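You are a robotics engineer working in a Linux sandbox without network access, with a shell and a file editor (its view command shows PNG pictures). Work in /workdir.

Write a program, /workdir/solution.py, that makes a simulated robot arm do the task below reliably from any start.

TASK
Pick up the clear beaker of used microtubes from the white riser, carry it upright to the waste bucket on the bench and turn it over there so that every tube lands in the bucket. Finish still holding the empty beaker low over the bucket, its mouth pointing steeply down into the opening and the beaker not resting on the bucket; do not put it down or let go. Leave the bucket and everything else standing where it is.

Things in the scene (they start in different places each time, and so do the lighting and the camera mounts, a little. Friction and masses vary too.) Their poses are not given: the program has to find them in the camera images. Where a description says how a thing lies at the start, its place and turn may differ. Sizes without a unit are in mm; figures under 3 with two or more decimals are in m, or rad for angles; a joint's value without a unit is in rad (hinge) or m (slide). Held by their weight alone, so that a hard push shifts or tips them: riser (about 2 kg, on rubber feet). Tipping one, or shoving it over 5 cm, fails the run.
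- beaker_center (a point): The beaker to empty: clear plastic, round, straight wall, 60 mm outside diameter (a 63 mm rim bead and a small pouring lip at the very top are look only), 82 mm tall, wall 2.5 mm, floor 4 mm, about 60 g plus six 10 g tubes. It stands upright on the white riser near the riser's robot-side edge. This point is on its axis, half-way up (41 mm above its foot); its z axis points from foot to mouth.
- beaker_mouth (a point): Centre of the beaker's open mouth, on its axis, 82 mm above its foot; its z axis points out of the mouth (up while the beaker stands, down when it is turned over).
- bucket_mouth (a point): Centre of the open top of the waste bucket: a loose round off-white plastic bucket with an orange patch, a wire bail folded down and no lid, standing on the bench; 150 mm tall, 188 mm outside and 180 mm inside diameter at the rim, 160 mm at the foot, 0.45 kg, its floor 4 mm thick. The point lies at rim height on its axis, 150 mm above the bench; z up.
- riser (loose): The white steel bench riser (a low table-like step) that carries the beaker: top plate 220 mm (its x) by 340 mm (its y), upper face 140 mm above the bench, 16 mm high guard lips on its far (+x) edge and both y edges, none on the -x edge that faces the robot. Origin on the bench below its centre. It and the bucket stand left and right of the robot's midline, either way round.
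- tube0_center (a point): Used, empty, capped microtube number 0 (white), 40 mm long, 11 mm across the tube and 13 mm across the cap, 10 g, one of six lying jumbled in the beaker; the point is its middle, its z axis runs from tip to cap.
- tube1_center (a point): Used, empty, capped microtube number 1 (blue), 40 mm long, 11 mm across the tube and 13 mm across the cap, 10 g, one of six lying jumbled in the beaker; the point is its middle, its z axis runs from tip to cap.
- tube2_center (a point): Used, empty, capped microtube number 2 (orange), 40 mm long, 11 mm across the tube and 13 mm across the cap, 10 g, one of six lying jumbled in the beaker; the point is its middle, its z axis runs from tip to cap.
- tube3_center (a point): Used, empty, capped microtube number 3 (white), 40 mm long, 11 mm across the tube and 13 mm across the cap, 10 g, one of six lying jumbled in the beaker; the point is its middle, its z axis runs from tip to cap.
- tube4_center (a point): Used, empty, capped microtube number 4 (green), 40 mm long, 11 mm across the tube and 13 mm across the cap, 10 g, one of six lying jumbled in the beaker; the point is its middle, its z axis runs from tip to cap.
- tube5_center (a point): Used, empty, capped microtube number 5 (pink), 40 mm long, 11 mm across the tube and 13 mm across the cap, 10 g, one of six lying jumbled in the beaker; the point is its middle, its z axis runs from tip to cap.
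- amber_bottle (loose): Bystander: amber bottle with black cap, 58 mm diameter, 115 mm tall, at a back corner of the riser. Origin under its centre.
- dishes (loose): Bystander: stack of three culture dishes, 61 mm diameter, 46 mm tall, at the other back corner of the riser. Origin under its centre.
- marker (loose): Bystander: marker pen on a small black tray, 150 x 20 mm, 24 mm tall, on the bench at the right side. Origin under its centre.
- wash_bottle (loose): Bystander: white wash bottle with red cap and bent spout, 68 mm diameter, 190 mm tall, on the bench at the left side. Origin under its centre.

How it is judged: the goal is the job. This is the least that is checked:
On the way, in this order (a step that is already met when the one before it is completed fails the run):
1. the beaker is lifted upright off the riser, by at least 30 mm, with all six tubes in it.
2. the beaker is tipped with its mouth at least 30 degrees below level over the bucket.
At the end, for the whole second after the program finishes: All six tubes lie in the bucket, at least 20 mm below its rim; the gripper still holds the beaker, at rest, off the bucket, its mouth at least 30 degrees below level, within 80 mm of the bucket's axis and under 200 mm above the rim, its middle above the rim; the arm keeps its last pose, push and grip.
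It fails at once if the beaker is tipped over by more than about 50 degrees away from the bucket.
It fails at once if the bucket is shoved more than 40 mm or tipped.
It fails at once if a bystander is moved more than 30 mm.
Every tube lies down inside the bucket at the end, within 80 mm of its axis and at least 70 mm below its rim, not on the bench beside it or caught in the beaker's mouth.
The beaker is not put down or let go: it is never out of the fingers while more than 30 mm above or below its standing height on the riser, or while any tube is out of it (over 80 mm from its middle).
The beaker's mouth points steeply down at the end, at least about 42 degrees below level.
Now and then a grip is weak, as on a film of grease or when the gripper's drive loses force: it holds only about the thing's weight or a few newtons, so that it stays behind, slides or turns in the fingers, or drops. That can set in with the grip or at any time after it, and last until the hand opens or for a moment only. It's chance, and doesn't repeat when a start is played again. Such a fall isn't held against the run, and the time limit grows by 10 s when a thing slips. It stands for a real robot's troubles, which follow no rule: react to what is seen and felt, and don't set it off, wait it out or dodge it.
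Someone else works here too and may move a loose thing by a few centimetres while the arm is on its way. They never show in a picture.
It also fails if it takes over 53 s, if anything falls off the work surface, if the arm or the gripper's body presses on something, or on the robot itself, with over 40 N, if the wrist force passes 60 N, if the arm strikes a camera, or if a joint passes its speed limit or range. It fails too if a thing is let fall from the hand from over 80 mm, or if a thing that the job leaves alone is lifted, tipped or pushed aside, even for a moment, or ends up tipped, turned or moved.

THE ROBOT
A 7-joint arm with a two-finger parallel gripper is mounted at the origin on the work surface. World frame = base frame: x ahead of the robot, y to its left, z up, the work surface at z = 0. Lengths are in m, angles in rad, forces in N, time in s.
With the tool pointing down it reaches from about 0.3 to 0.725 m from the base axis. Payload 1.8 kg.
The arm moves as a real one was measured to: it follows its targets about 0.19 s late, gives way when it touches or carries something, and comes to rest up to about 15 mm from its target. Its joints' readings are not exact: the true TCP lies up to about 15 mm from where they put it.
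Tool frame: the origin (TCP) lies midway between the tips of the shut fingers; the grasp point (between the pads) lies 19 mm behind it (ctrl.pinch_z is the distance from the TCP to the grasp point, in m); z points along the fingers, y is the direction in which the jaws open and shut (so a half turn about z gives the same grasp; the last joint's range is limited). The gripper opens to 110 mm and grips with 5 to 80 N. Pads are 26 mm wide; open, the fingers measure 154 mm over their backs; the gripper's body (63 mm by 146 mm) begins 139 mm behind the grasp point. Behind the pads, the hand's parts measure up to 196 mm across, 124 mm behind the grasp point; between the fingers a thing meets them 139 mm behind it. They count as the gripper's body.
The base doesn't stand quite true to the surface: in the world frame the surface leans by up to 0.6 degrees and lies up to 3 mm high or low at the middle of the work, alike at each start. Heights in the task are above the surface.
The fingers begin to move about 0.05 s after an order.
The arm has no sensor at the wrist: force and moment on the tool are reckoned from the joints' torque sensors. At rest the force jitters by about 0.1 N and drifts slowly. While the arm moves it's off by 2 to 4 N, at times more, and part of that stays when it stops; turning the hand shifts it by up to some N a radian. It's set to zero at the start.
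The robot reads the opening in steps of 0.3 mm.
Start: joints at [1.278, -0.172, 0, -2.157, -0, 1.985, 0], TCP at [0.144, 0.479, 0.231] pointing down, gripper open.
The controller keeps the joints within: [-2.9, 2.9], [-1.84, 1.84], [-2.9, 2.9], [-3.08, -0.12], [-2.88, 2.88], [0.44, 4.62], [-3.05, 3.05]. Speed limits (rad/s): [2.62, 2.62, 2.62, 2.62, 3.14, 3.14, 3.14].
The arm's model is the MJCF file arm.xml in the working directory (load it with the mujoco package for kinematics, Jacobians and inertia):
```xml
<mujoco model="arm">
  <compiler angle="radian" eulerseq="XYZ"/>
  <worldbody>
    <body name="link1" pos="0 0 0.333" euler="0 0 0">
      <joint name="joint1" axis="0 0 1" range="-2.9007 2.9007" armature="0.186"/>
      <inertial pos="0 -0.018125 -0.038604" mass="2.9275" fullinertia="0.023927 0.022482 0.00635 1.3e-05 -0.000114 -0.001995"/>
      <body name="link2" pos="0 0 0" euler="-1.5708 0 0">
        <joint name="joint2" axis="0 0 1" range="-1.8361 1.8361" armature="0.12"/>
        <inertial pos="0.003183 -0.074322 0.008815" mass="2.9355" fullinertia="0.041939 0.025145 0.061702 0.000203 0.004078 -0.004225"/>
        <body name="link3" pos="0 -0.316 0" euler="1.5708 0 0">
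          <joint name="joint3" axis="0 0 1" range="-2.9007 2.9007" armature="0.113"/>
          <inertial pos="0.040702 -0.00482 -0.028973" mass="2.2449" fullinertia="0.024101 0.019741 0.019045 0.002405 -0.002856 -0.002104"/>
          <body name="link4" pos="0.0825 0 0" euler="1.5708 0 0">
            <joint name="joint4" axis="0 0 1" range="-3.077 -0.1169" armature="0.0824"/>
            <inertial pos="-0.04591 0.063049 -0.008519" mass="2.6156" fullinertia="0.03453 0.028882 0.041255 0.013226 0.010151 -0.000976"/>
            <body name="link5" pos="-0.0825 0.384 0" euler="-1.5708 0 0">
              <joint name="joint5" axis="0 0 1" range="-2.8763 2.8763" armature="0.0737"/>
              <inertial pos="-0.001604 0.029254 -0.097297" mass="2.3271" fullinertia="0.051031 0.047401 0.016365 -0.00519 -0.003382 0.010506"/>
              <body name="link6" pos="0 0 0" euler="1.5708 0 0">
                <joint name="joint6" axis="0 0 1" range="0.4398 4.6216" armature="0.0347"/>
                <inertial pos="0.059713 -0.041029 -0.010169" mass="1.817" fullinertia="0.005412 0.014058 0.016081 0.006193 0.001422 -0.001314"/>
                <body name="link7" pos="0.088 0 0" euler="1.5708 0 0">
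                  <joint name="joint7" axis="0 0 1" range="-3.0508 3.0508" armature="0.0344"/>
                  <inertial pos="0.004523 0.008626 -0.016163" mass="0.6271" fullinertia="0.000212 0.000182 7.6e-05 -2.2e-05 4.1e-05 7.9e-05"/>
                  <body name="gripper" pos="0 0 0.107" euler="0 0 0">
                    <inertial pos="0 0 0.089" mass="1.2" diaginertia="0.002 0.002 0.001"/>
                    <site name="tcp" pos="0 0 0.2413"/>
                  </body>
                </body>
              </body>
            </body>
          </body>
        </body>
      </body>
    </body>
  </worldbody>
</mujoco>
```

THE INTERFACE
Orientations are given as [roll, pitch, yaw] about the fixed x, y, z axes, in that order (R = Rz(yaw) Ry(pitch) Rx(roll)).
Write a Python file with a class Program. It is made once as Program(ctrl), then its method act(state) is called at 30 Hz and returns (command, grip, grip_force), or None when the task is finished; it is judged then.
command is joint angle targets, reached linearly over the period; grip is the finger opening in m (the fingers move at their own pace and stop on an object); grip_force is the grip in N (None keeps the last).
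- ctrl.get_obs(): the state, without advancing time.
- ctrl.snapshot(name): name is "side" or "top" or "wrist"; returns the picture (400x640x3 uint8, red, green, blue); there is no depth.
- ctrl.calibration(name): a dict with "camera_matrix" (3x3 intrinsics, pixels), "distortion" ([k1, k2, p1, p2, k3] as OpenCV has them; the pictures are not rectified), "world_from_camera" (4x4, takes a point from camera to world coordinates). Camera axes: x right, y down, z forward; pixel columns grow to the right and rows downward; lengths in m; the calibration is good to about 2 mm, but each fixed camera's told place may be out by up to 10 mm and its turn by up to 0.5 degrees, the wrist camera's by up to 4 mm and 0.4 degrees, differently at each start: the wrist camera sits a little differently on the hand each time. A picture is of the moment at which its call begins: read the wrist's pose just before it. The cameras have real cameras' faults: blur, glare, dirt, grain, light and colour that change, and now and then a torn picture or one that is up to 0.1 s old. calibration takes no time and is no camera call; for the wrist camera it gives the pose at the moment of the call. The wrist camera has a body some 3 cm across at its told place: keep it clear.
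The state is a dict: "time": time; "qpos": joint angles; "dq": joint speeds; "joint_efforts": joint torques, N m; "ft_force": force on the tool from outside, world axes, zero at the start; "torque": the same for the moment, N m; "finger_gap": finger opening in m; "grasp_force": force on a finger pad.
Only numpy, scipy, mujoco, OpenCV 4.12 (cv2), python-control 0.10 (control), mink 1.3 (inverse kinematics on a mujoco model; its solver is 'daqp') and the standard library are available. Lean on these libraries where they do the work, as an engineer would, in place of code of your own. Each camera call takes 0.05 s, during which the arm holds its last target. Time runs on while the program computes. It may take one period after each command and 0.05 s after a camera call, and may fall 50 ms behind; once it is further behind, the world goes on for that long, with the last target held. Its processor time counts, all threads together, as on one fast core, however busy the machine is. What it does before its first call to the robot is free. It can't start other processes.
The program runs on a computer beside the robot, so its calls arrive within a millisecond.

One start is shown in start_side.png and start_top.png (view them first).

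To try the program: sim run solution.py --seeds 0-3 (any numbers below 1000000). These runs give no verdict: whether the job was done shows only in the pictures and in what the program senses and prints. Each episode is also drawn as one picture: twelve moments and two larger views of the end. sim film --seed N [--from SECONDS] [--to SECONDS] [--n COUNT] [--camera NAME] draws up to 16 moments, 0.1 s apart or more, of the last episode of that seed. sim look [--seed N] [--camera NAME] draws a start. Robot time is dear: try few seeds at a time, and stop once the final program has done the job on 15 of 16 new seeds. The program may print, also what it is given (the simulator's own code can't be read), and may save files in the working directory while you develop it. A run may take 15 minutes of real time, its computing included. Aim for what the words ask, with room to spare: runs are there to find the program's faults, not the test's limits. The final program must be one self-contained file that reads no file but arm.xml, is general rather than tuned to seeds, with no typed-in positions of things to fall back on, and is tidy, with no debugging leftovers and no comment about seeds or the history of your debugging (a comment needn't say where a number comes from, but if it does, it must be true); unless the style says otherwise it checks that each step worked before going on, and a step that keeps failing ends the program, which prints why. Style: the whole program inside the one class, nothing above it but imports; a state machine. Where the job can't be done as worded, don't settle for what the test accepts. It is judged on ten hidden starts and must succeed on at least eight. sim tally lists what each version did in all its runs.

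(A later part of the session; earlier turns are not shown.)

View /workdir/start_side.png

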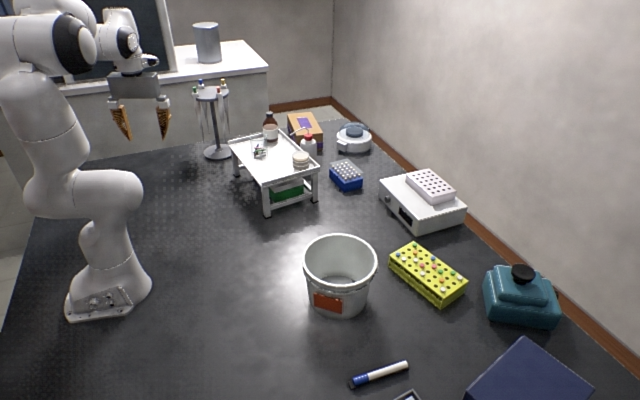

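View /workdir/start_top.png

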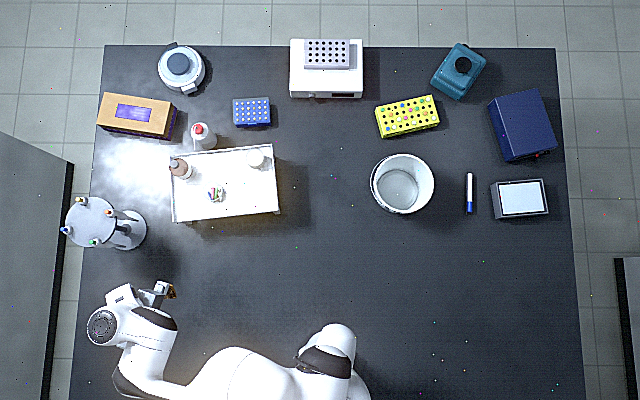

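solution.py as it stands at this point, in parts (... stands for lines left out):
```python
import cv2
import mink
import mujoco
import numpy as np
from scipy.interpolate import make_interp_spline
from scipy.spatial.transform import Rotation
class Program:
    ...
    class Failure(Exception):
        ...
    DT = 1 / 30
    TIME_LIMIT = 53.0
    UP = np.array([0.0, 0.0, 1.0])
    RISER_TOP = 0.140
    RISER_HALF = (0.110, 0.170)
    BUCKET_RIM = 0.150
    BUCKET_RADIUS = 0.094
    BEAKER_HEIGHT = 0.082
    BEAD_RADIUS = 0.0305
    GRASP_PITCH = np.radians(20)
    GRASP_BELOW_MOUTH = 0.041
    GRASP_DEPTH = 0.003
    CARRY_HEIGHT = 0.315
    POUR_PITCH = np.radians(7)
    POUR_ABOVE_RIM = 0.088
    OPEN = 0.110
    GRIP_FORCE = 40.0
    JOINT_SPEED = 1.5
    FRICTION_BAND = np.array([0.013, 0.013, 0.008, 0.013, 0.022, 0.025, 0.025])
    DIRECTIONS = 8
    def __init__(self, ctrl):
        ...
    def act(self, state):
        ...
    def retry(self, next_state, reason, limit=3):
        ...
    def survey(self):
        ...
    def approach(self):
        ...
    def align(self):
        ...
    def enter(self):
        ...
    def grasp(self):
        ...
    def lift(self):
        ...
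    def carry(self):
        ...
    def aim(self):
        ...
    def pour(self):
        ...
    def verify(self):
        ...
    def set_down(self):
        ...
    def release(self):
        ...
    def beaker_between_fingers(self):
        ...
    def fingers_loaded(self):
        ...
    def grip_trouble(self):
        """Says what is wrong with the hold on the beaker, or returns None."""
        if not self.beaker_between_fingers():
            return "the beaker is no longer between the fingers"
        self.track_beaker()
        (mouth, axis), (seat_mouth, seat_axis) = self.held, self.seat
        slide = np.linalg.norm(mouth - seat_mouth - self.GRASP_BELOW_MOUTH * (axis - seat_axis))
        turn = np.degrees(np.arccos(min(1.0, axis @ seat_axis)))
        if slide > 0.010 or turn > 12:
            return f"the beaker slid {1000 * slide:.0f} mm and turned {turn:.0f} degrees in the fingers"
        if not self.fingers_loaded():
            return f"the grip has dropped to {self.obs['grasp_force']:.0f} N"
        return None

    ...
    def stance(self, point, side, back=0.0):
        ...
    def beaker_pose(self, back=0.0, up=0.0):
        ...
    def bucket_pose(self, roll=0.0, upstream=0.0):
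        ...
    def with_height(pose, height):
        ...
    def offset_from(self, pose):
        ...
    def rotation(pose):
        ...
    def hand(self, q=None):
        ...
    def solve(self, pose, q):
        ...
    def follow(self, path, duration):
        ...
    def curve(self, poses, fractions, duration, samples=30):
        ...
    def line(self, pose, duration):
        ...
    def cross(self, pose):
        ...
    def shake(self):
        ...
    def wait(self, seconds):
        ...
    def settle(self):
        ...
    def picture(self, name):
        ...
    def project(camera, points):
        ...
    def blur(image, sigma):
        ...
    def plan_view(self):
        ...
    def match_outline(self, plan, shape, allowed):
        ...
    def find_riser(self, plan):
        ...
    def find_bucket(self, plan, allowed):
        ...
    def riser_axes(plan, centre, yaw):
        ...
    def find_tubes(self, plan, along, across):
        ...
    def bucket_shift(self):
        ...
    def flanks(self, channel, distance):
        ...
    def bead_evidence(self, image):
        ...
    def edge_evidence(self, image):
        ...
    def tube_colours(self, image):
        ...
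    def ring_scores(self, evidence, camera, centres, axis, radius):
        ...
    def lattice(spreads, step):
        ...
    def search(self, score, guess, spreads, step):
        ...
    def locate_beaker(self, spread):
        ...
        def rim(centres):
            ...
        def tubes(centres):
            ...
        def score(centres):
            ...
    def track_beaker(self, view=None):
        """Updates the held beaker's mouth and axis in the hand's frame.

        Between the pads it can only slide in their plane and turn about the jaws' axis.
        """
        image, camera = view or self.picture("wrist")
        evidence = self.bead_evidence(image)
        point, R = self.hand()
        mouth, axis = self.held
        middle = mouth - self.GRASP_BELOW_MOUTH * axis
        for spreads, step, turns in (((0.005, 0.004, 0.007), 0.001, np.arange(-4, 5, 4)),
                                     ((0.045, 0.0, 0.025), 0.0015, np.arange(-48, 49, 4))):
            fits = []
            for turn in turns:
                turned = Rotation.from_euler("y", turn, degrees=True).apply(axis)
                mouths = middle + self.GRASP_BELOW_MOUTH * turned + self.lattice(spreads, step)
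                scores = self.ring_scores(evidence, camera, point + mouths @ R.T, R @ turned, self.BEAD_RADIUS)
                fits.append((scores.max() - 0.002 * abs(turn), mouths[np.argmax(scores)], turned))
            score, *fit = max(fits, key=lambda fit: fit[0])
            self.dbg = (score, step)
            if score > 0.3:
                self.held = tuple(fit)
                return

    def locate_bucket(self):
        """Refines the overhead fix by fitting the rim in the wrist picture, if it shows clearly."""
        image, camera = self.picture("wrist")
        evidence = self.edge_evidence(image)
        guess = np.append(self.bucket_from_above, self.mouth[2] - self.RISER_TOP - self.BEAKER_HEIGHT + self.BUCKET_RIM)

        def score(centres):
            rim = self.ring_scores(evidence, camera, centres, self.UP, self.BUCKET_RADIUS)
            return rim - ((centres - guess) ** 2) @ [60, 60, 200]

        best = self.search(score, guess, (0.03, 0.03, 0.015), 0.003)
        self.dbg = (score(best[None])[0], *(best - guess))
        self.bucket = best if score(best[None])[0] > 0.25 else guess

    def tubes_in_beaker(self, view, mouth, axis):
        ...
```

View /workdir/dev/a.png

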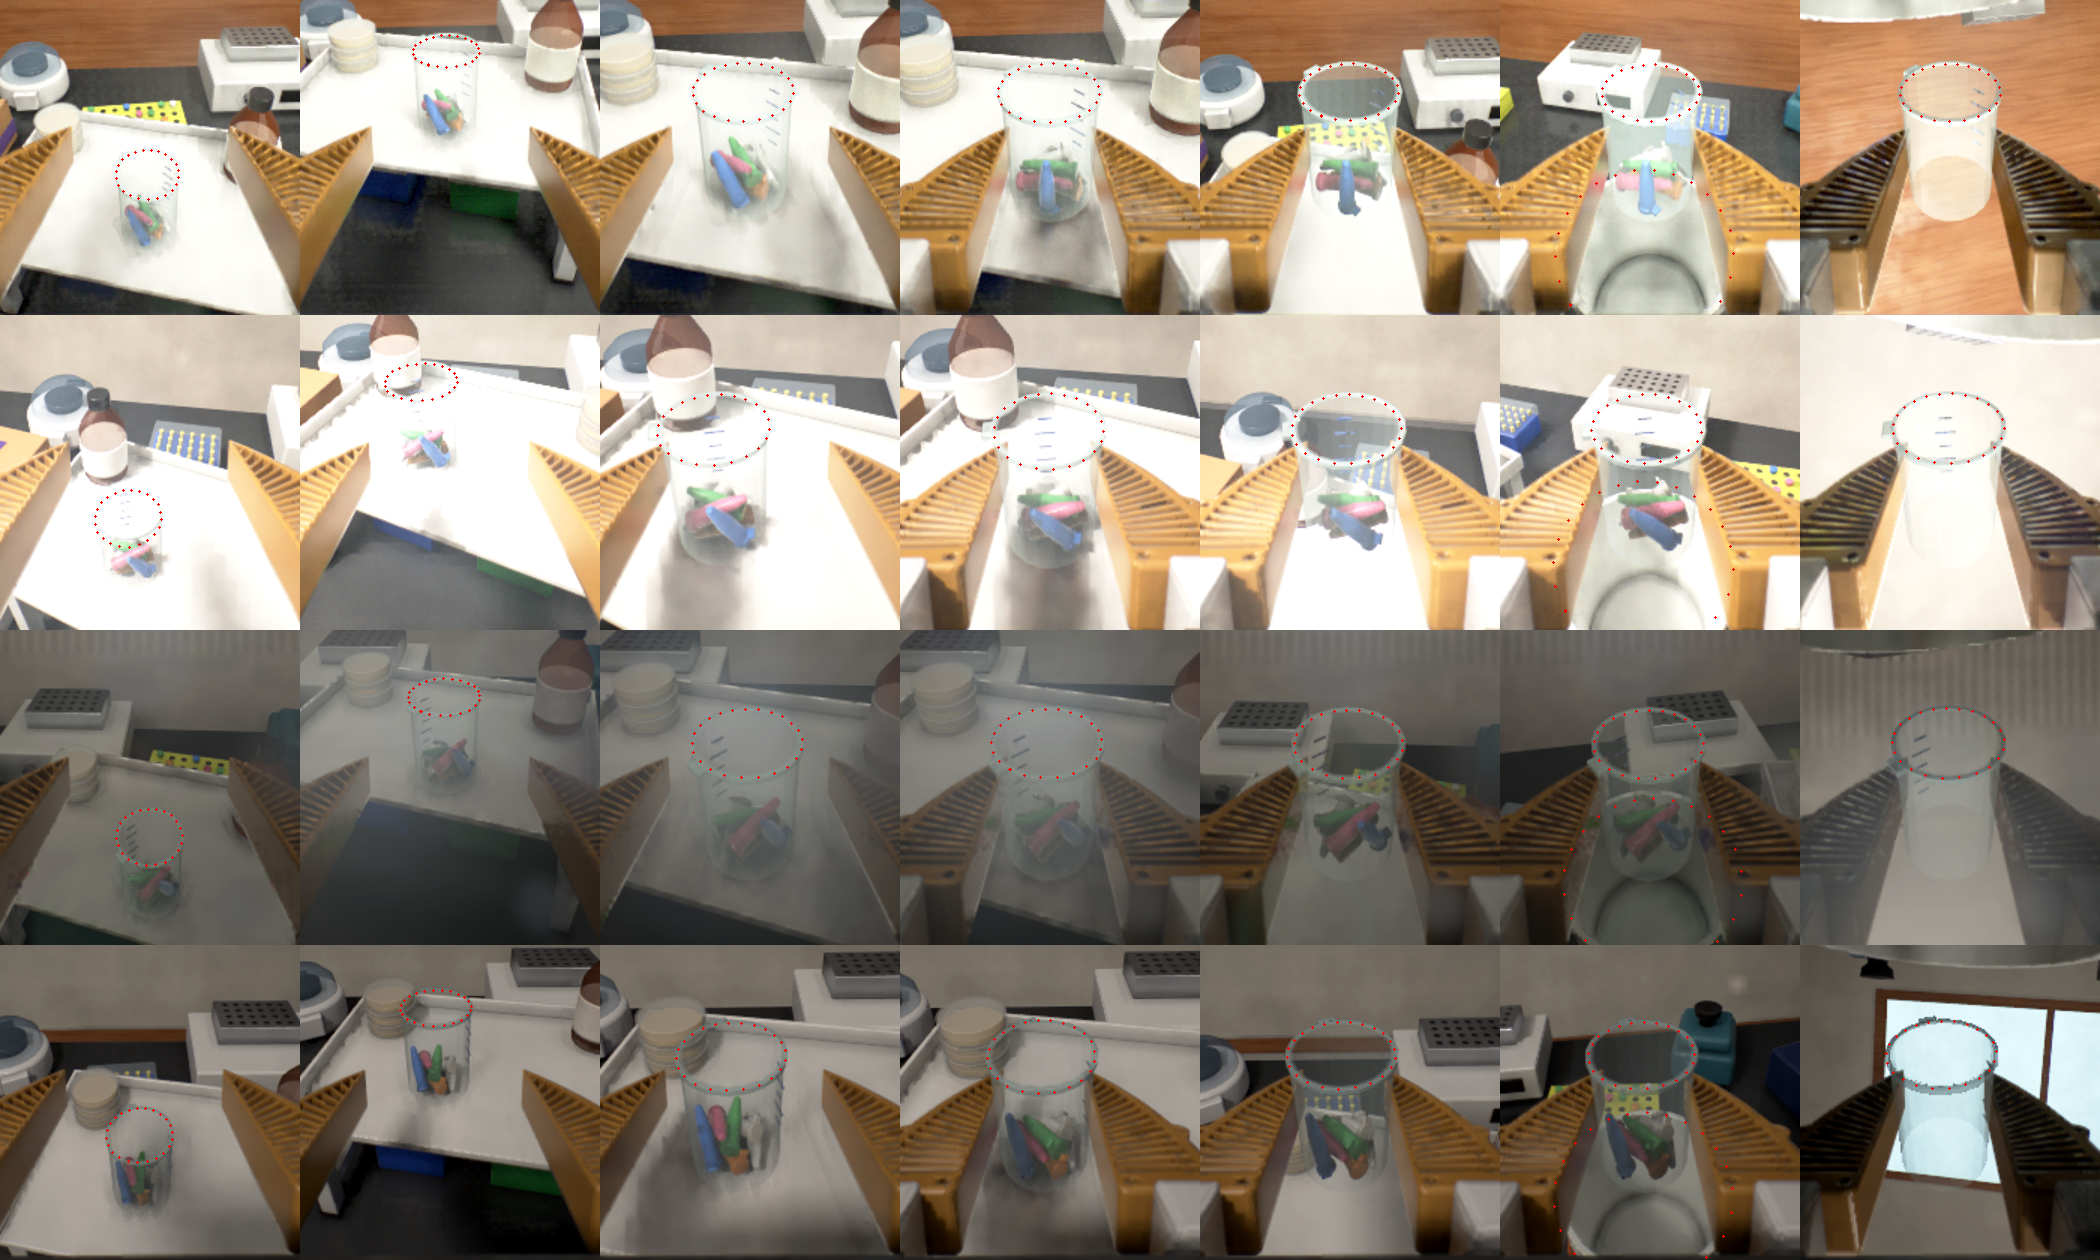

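```bash
cd /workdir; python - <<'E'
s=open('solution.py').read()
a=s.index("        for spreads, step, turns in (((0.005");b=s.index("    def locate_bucket")
s=s[:a]+'''        fits = []
        for spreads, step, turns in (((0.005, 0.004, 0.007), 0.001, np.arange(-4, 5, 4)),
                                     ((0.045, 0.0, 0.027), 0.0015, np.arange(-48, 49, 6))):
            slides = self.lattice(spreads, step)
            for turn in turns:
                turned = Rotation.from_euler("y", turn, degrees=True).apply(axis)
                mouths = middle + self.GRASP_BELOW_MOUTH * turned + slides
                scores = self.ring_scores(evidence, camera, point + mouths @ R.T, R @ turned, self.BEAD_RADIUS)
                scores = scores - 2.0 * np.linalg.norm(slides, axis=1) - 0.002 * abs(turn)
                fits.append((scores.max(), mouths[np.argmax(scores)], turned))
        score, mouth, axis = max(fits, key=lambda fit: fit[0])
        self.dbg = (score,)
        if score > 0.2:
            self.held = (mouth, axis)

'''+s[b:]
s=s.replace('''        slide = np.linalg.norm(mouth - seat_mouth - self.GRASP_BELOW_MOUTH * (axis - seat_axis))
''','''        moved = mouth - seat_mouth - self.GRASP_BELOW_MOUTH * (axis - seat_axis)
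        slide = np.linalg.norm(moved * [1, 1, 0.5])  # depth in the picture is the least certain
''')
open('solution.py','w').write(s)
E
cat > dev/tail.py <<'E'

import pickle
Base=Program
class Program(Base):
    INSPECT=True
    def __init__(s,c):
        Base.__init__(s,c);s.tr=[];s.shots=[];s.post=None;s.last=None;s.dbg=()
        s.key=int(abs(c.calibration('top')['world_from_camera'][0,3])*1e6);print('key',s.key)
    def picture(s,n):
        s.view=Base.picture(s,n);return s.view
    def rec(s,kind,c,ax,r,extra=''):
        s.shots.append(dict(kind=kind,state=s.state,t=s.obs['time'],im=s.view[0].astype('u1'),cam=s.view[1],c=c.copy(),ax=ax,r=r,hand=s.hand(),held=getattr(s,'held',None),dbg=s.dbg))
        print('%.1f'%s.obs['time'],s.state,kind,np.round(np.array(s.dbg,float),3),extra)
    def locate_beaker(s,spread):
        r=Base.locate_beaker(s,spread);s.rec('loc',s.mouth,s.UP,.0305,(s.mouth*1000).round());return r
    def track_beaker(s,view=None):
        Base.track_beaker(s,view);p,R=s.hand();s.rec('trk',p+R@s.held[0],R@s.held[1],.0305,f"{(s.held[0]*1000).round()} {np.degrees(np.arctan2(-s.held[1][2],s.held[1][0])):.0f} gap {s.obs['finger_gap']*1000:.1f} F {s.obs['grasp_force']:.1f}")
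    def locate_bucket(s):
        Base.locate_bucket(s);s.rec('bkt',s.bucket,s.UP,.094,(s.bucket*1000).round())
    def inspect(s):
        yield from s.wait(.3)
        yield from s.line(s.with_height(s.pose,.36),.8)
        az=np.arctan2(s.bucket[1],s.bucket[0]);r=np.hypot(*s.bucket[:2])-.083
        q=s.solve(np.array([r*np.cos(az),r*np.sin(az),.3,az,np.pi/2,0,0]),np.array([az,0,0,-2,0,2,0]))
        path=np.linspace(s.q,q,30);path[:,1]-=.2*np.sin(np.linspace(0,np.pi,30))
        yield from s.follow(path,2.);yield from s.wait(.5)
        s.picture('wrist');s.dbg=();s.rec('insp',s.bucket,s.UP,.094)
    def act(s,st):
        r=None
        if s.post is None:
            r=Base.act(s,st);s.tr.append((st,s.q.copy(),s.bias.copy(),s.state))
            if r is None: s.post=s.inspect() if s.INSPECT and hasattr(s,'roll') else iter(())
        if s.post is not None:
            s.obs=st
            if next(s.post,1) is None: r=(s.q+s.bias,s.grip,s.force)
        if r is None: pickle.dump((s.shots,s.tr),open('dev/r_%d.pkl'%s.key,'wb'))
        return r
E
cat > dev/show.py <<'E'
import sys;sys.path.insert(0,'.')
import pickle,glob,cv2,numpy as np,os
from solution import Program as P
fs=sorted(glob.glob('dev/r_*.pkl'),key=os.path.getmtime)[-int(sys.argv[1]):] if len(sys.argv[1])<3 else ['dev/r_%s.pkl'%k for k in sys.argv[1:]]
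rows=[]
for f in fs:
    sh,tr=pickle.load(open(f,'rb'));row=[]
    for d in sh:
        o=d['im'].copy();a=np.linspace(0,6.28,16);u=np.cross(d['ax'],[.3,.5,.1]);u/=np.linalg.norm(u);v=np.cross(d['ax'],u)
        for p in P.project(d['cam'],d['c']+d['r']*(np.outer(np.cos(a),u)+np.outer(np.sin(a),v))): cv2.circle(o,(int(round(p[0])),int(round(p[1]))),1,(255,0,0),-1)
        if d['kind']=='insp':
            c=P.project(d['cam'],d['c']*[1,1,0]).astype(int);o=cv2.resize(o[c[1]-50:c[1]+50,c[0]-42:c[0]+43],(170,200),interpolation=cv2.INTER_CUBIC);o=np.clip(o*(220/np.percentile(o,95)),0,255).astype('u1')
        else: o=o[140:340,245:415].copy()
        cv2.putText(o,f"{f[6:12] if not row else d['state']} {d['t']:.0f}",(2,12),0,.45,(255,0,255));row.append(o)
    row+=[row[0]*0]*(-len(row)%12)
    rows+=[np.hstack(row[i:i+12]) for i in range(0,len(row),12)]
cv2.imwrite('dev/a.png',np.vstack(rows)[:,:,::-1])
E
cat solution.py dev/tail.py > dev/run.py; sim run dev/run.py --seeds 1,2,3,4,17,13; python dev/show.py 6
```

View /workdir/dev/a.png

```text
seed 1: ran (34.6 s, 0.35 s of it while the program computed)
  peaks (forces smoothed over 0.04 s; joint_speed as a share of its limit): {'wrist_N': 2.36, 'joint_speed': 0.58}
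  printed:
    key 210215
    3.8 align loc [0.629 0.319] [533. -98. 216.]
    6.1 align loc [0.638 0.333] [535. -96. 217.]
    8.6 enter loc [0.544 0.364] [ 533. -100.  221.]
    10.4 enter loc [0.554 0.363] [534. -99. 220.]
    11.7 grasp trk [0.59] [ 36.  -2. -15.] 20 gap 57.9 F 40.0
    12.7 lift trk [0.553] [ 36.  -2. -15.] 20 gap 57.9 F 40.0
    14.2 lift trk [0.538] [ 36.  -2. -14.] 20 gap 57.9 F 40.0
    19.5 carry trk [0.52] [ 36.  -2. -15.] 20 gap 57.9 F 40.0
    19.8 aim bkt [ 0.396  0.006 -0.003  0.015] [658. 209. 163.]
    22.5 aim trk [0.635] [ 36.  -2. -14.] 20 gap 57.9 F 40.0
    28.3 verify trk [0.591] [ 37.  -2. -16.] 20 gap 57.5 F 40.0
    Done: beaker empty, mouth 62 degrees below level, 48 mm above the rim and 4 mm off the bucket's axis.
    33.2 done insp [] 
seed 2: ran (41.71 s, 0.26 s of it while the program computed)
  peaks (forces smoothed over 0.04 s; joint_speed as a share of its limit): {'wrist_N': 2.62, 'joint_speed': 0.56}
  printed:
    key 225119
    3.3 align loc [0.656 0.308] [656. 145. 226.]
    5.7 align loc [0.627 0.276] [656. 147. 223.]
    8.2 enter loc [0.556 0.297] [653. 145. 225.]
    9.6 enter loc [0.544 0.304] [654. 145. 224.]
    10.8 s, grasp: the fingers have no firm hold on the beaker; going to release
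    12.7 align loc [0.676 0.304] [655. 144. 223.]
    14.3 align loc [0.622 0.293] [653. 145. 223.]
    16.8 enter loc [0.561 0.334] [651. 143. 224.]
    18.4 enter loc [0.562 0.344] [651. 143. 224.]
    19.6 grasp trk [0.559] [ 38.   2. -18.] 20 gap 56.9 F 20.1
    20.7 lift trk [0.561] [ 38.   2. -17.] 20 gap 56.9 F 20.1
    22.1 lift trk [0.506] [ 37.   2. -13.] 24 gap 56.9 F 20.1
    26.6 carry trk [0.504] [ 36.   2. -10.] 24 gap 56.9 F 20.1
    26.9 aim bkt [ 0.473 -0.01   0.    -0.001] [ 610. -296.  151.]
    29.6 aim trk [0.544] [ 37.   1. -10.] 20 gap 56.9 F 20.1
    35.4 verify trk [0.733] [ 39.   2. -17.] 20 gap 56.9 F 20.1
    Done: beaker empty, mouth 62 degrees below level, 46 mm above the rim and 3 mm off the bucket's axis.
    40.4 done insp [] 
seed 3: ran (35.71 s, 0.46 s of it while the program computed)
  peaks (forces smoothed over 0.04 s; joint_speed as a share of its limit): {'wrist_N': 2.13, 'joint_speed': 0.57}
  printed:
    key 237683
    4.2 align loc [0.725 0.336] [ 408. -150.  218.]
    6.5 align loc [0.679 0.345] [ 413. -147.  216.]
    9.0 enter loc [0.587 0.344] [ 413. -150.  219.]
    10.1 enter loc [0.616 0.338] [ 412. -150.  219.]
    11.4 grasp trk [0.58] [ 38.   1. -17.] 20 gap 56.2 F 40.0
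    12.5 lift trk [0.592] [ 38.   1. -16.] 20 gap 56.2 F 40.0
    13.9 lift trk [0.582] [ 38.   1. -13.] 20 gap 56.2 F 40.0
    21.0 carry trk [0.593] [ 38.   1. -16.] 20 gap 56.2 F 40.0
    21.3 aim bkt [0.456 0.007 0.021 0.012] [535. 189. 159.]
    24.0 aim trk [0.598] [ 38.   1. -16.] 20 gap 56.2 F 40.0
    29.9 verify trk [0.742] [ 39.   1. -17.] 20 gap 56.2 F 40.0
    Done: beaker empty, mouth 62 degrees below level, 52 mm above the rim and 7 mm off the bucket's axis.
    34.4 done insp [] 
seed 4: ran (31.92 s, 0.42 s of it while the program computed)
  peaks (forces smoothed over 0.04 s; joint_speed as a share of its limit): {'wrist_N': 2.85, 'joint_speed': 0.54}
  printed:
    key 212086
    3.3 align loc [0.522 0.345] [603. 178. 225.]
    5.7 align loc [0.542 0.342] [599. 180. 224.]
    8.2 enter loc [0.503 0.364] [599. 177. 224.]
    9.4 grasp trk [0.513] [ 40.   1. -21.] 21 gap 57.2 F 40.0
    10.4 lift trk [0.538] [ 40.   1. -22.] 21 gap 57.2 F 40.0
    11.9 lift trk [0.577] [ 40.   1. -20.] 21 gap 57.2 F 40.0
    16.7 carry trk [0.477] [ 39.   1. -17.] 21 gap 57.2 F 40.0
    17.0 aim bkt [0.409 0.012 0.005 0.005] [ 628. -255.  157.]
    19.7 aim trk [0.747] [ 40.   1. -20.] 21 gap 57.2 F 40.0
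    25.6 verify trk [0.738] [ 42.   1. -23.] 21 gap 57.2 F 40.0
    Done: beaker empty, mouth 61 degrees below level, 44 mm above the rim and 8 mm off the bucket's axis.
    30.6 done insp [] 
seed 17: ran (32.61 s, 0.51 s of it while the program computed)
  peaks (forces smoothed over 0.04 s; joint_speed as a share of its limit): {'wrist_N': 3.02, 'joint_speed': 0.52}
  printed:
    key 248032
    3.3 align loc [0.689 0.316] [589.  89. 231.]
    5.6 align loc [0.662 0.327] [587.  91. 229.]
    8.1 enter loc [0.592 0.348] [586.  89. 229.]
    9.4 grasp trk [0.585] [ 40.   1. -21.] 21 gap 56.5 F 40.0
    10.5 lift trk [0.573] [ 40.   1. -21.] 21 gap 56.5 F 40.0
    12.0 lift trk [0.572] [ 40.   0. -19.] 21 gap 56.5 F 40.0
    17.3 carry trk [0.555] [ 40.   1. -19.] 21 gap 56.5 F 40.0
    17.6 aim bkt [ 0.553  0.006 -0.008  0.005] [ 550. -336.  162.]
    20.3 aim trk [0.523] [ 39.   0. -15.] 21 gap 56.5 F 40.0
    26.2 verify trk [0.735] [ 41.   1. -22.] 21 gap 56.5 F 40.0
    Done: beaker empty, mouth 61 degrees below level, 45 mm above the rim and 8 mm off the bucket's axis.
    31.3 done insp [] 
seed 13: ran (35.48 s, 0.46 s of it while the program computed)
  peaks (forces smoothed over 0.04 s; joint_speed as a share of its limit): {'wrist_N': 2.24, 'joint_speed': 0.57}
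  printed:
    key 246489
    3.9 align loc [0.668 0.365] [ 468. -110.  218.]
    6.3 align loc [0.664 0.392] [ 470. -108.  218.]
    8.8 enter loc [0.604 0.418] [ 470. -110.  220.]
    10.5 enter loc [0.594 0.42 ] [ 470. -110.  220.]
    11.8 grasp trk [0.637] [ 38.   3. -16.] 20 gap 57.2 F 39.8
    12.9 lift trk [0.571] [ 38.   3. -15.] 20 gap 57.2 F 39.8
    14.4 lift trk [0.6] [ 38.   3. -12.] 20 gap 57.2 F 39.8
    20.7 carry trk [0.51] [ 36.   3. -13.] 16 gap 57.2 F 39.8
    21.1 aim bkt [ 0.454 -0.012  0.     0.014] [524. 276. 162.]
    23.8 aim trk [0.683] [ 38.   3. -12.] 20 gap 57.2 F 39.8
    29.7 verify trk [0.749] [ 39.   3. -16.] 20 gap 56.9 F 39.9
    Done: beaker empty, mouth 62 degrees below level, 53 mm above the rim and 7 mm off the bucket's axis.
    34.1 done insp [] 
seed 1 drawn, picture: /workdir/pics/film_30_1.png
seed 2 drawn, picture: /workdir/pics/film_30_2.png
seed 3 drawn, picture: /workdir/pics/film_30_3.png
seed 4 drawn, picture: /workdir/pics/film_30_4.png
seed 13 drawn, picture: /workdir/pics/film_30_13.png
seed 17 drawn, picture: /workdir/pics/film_30_17.png
6 run
```

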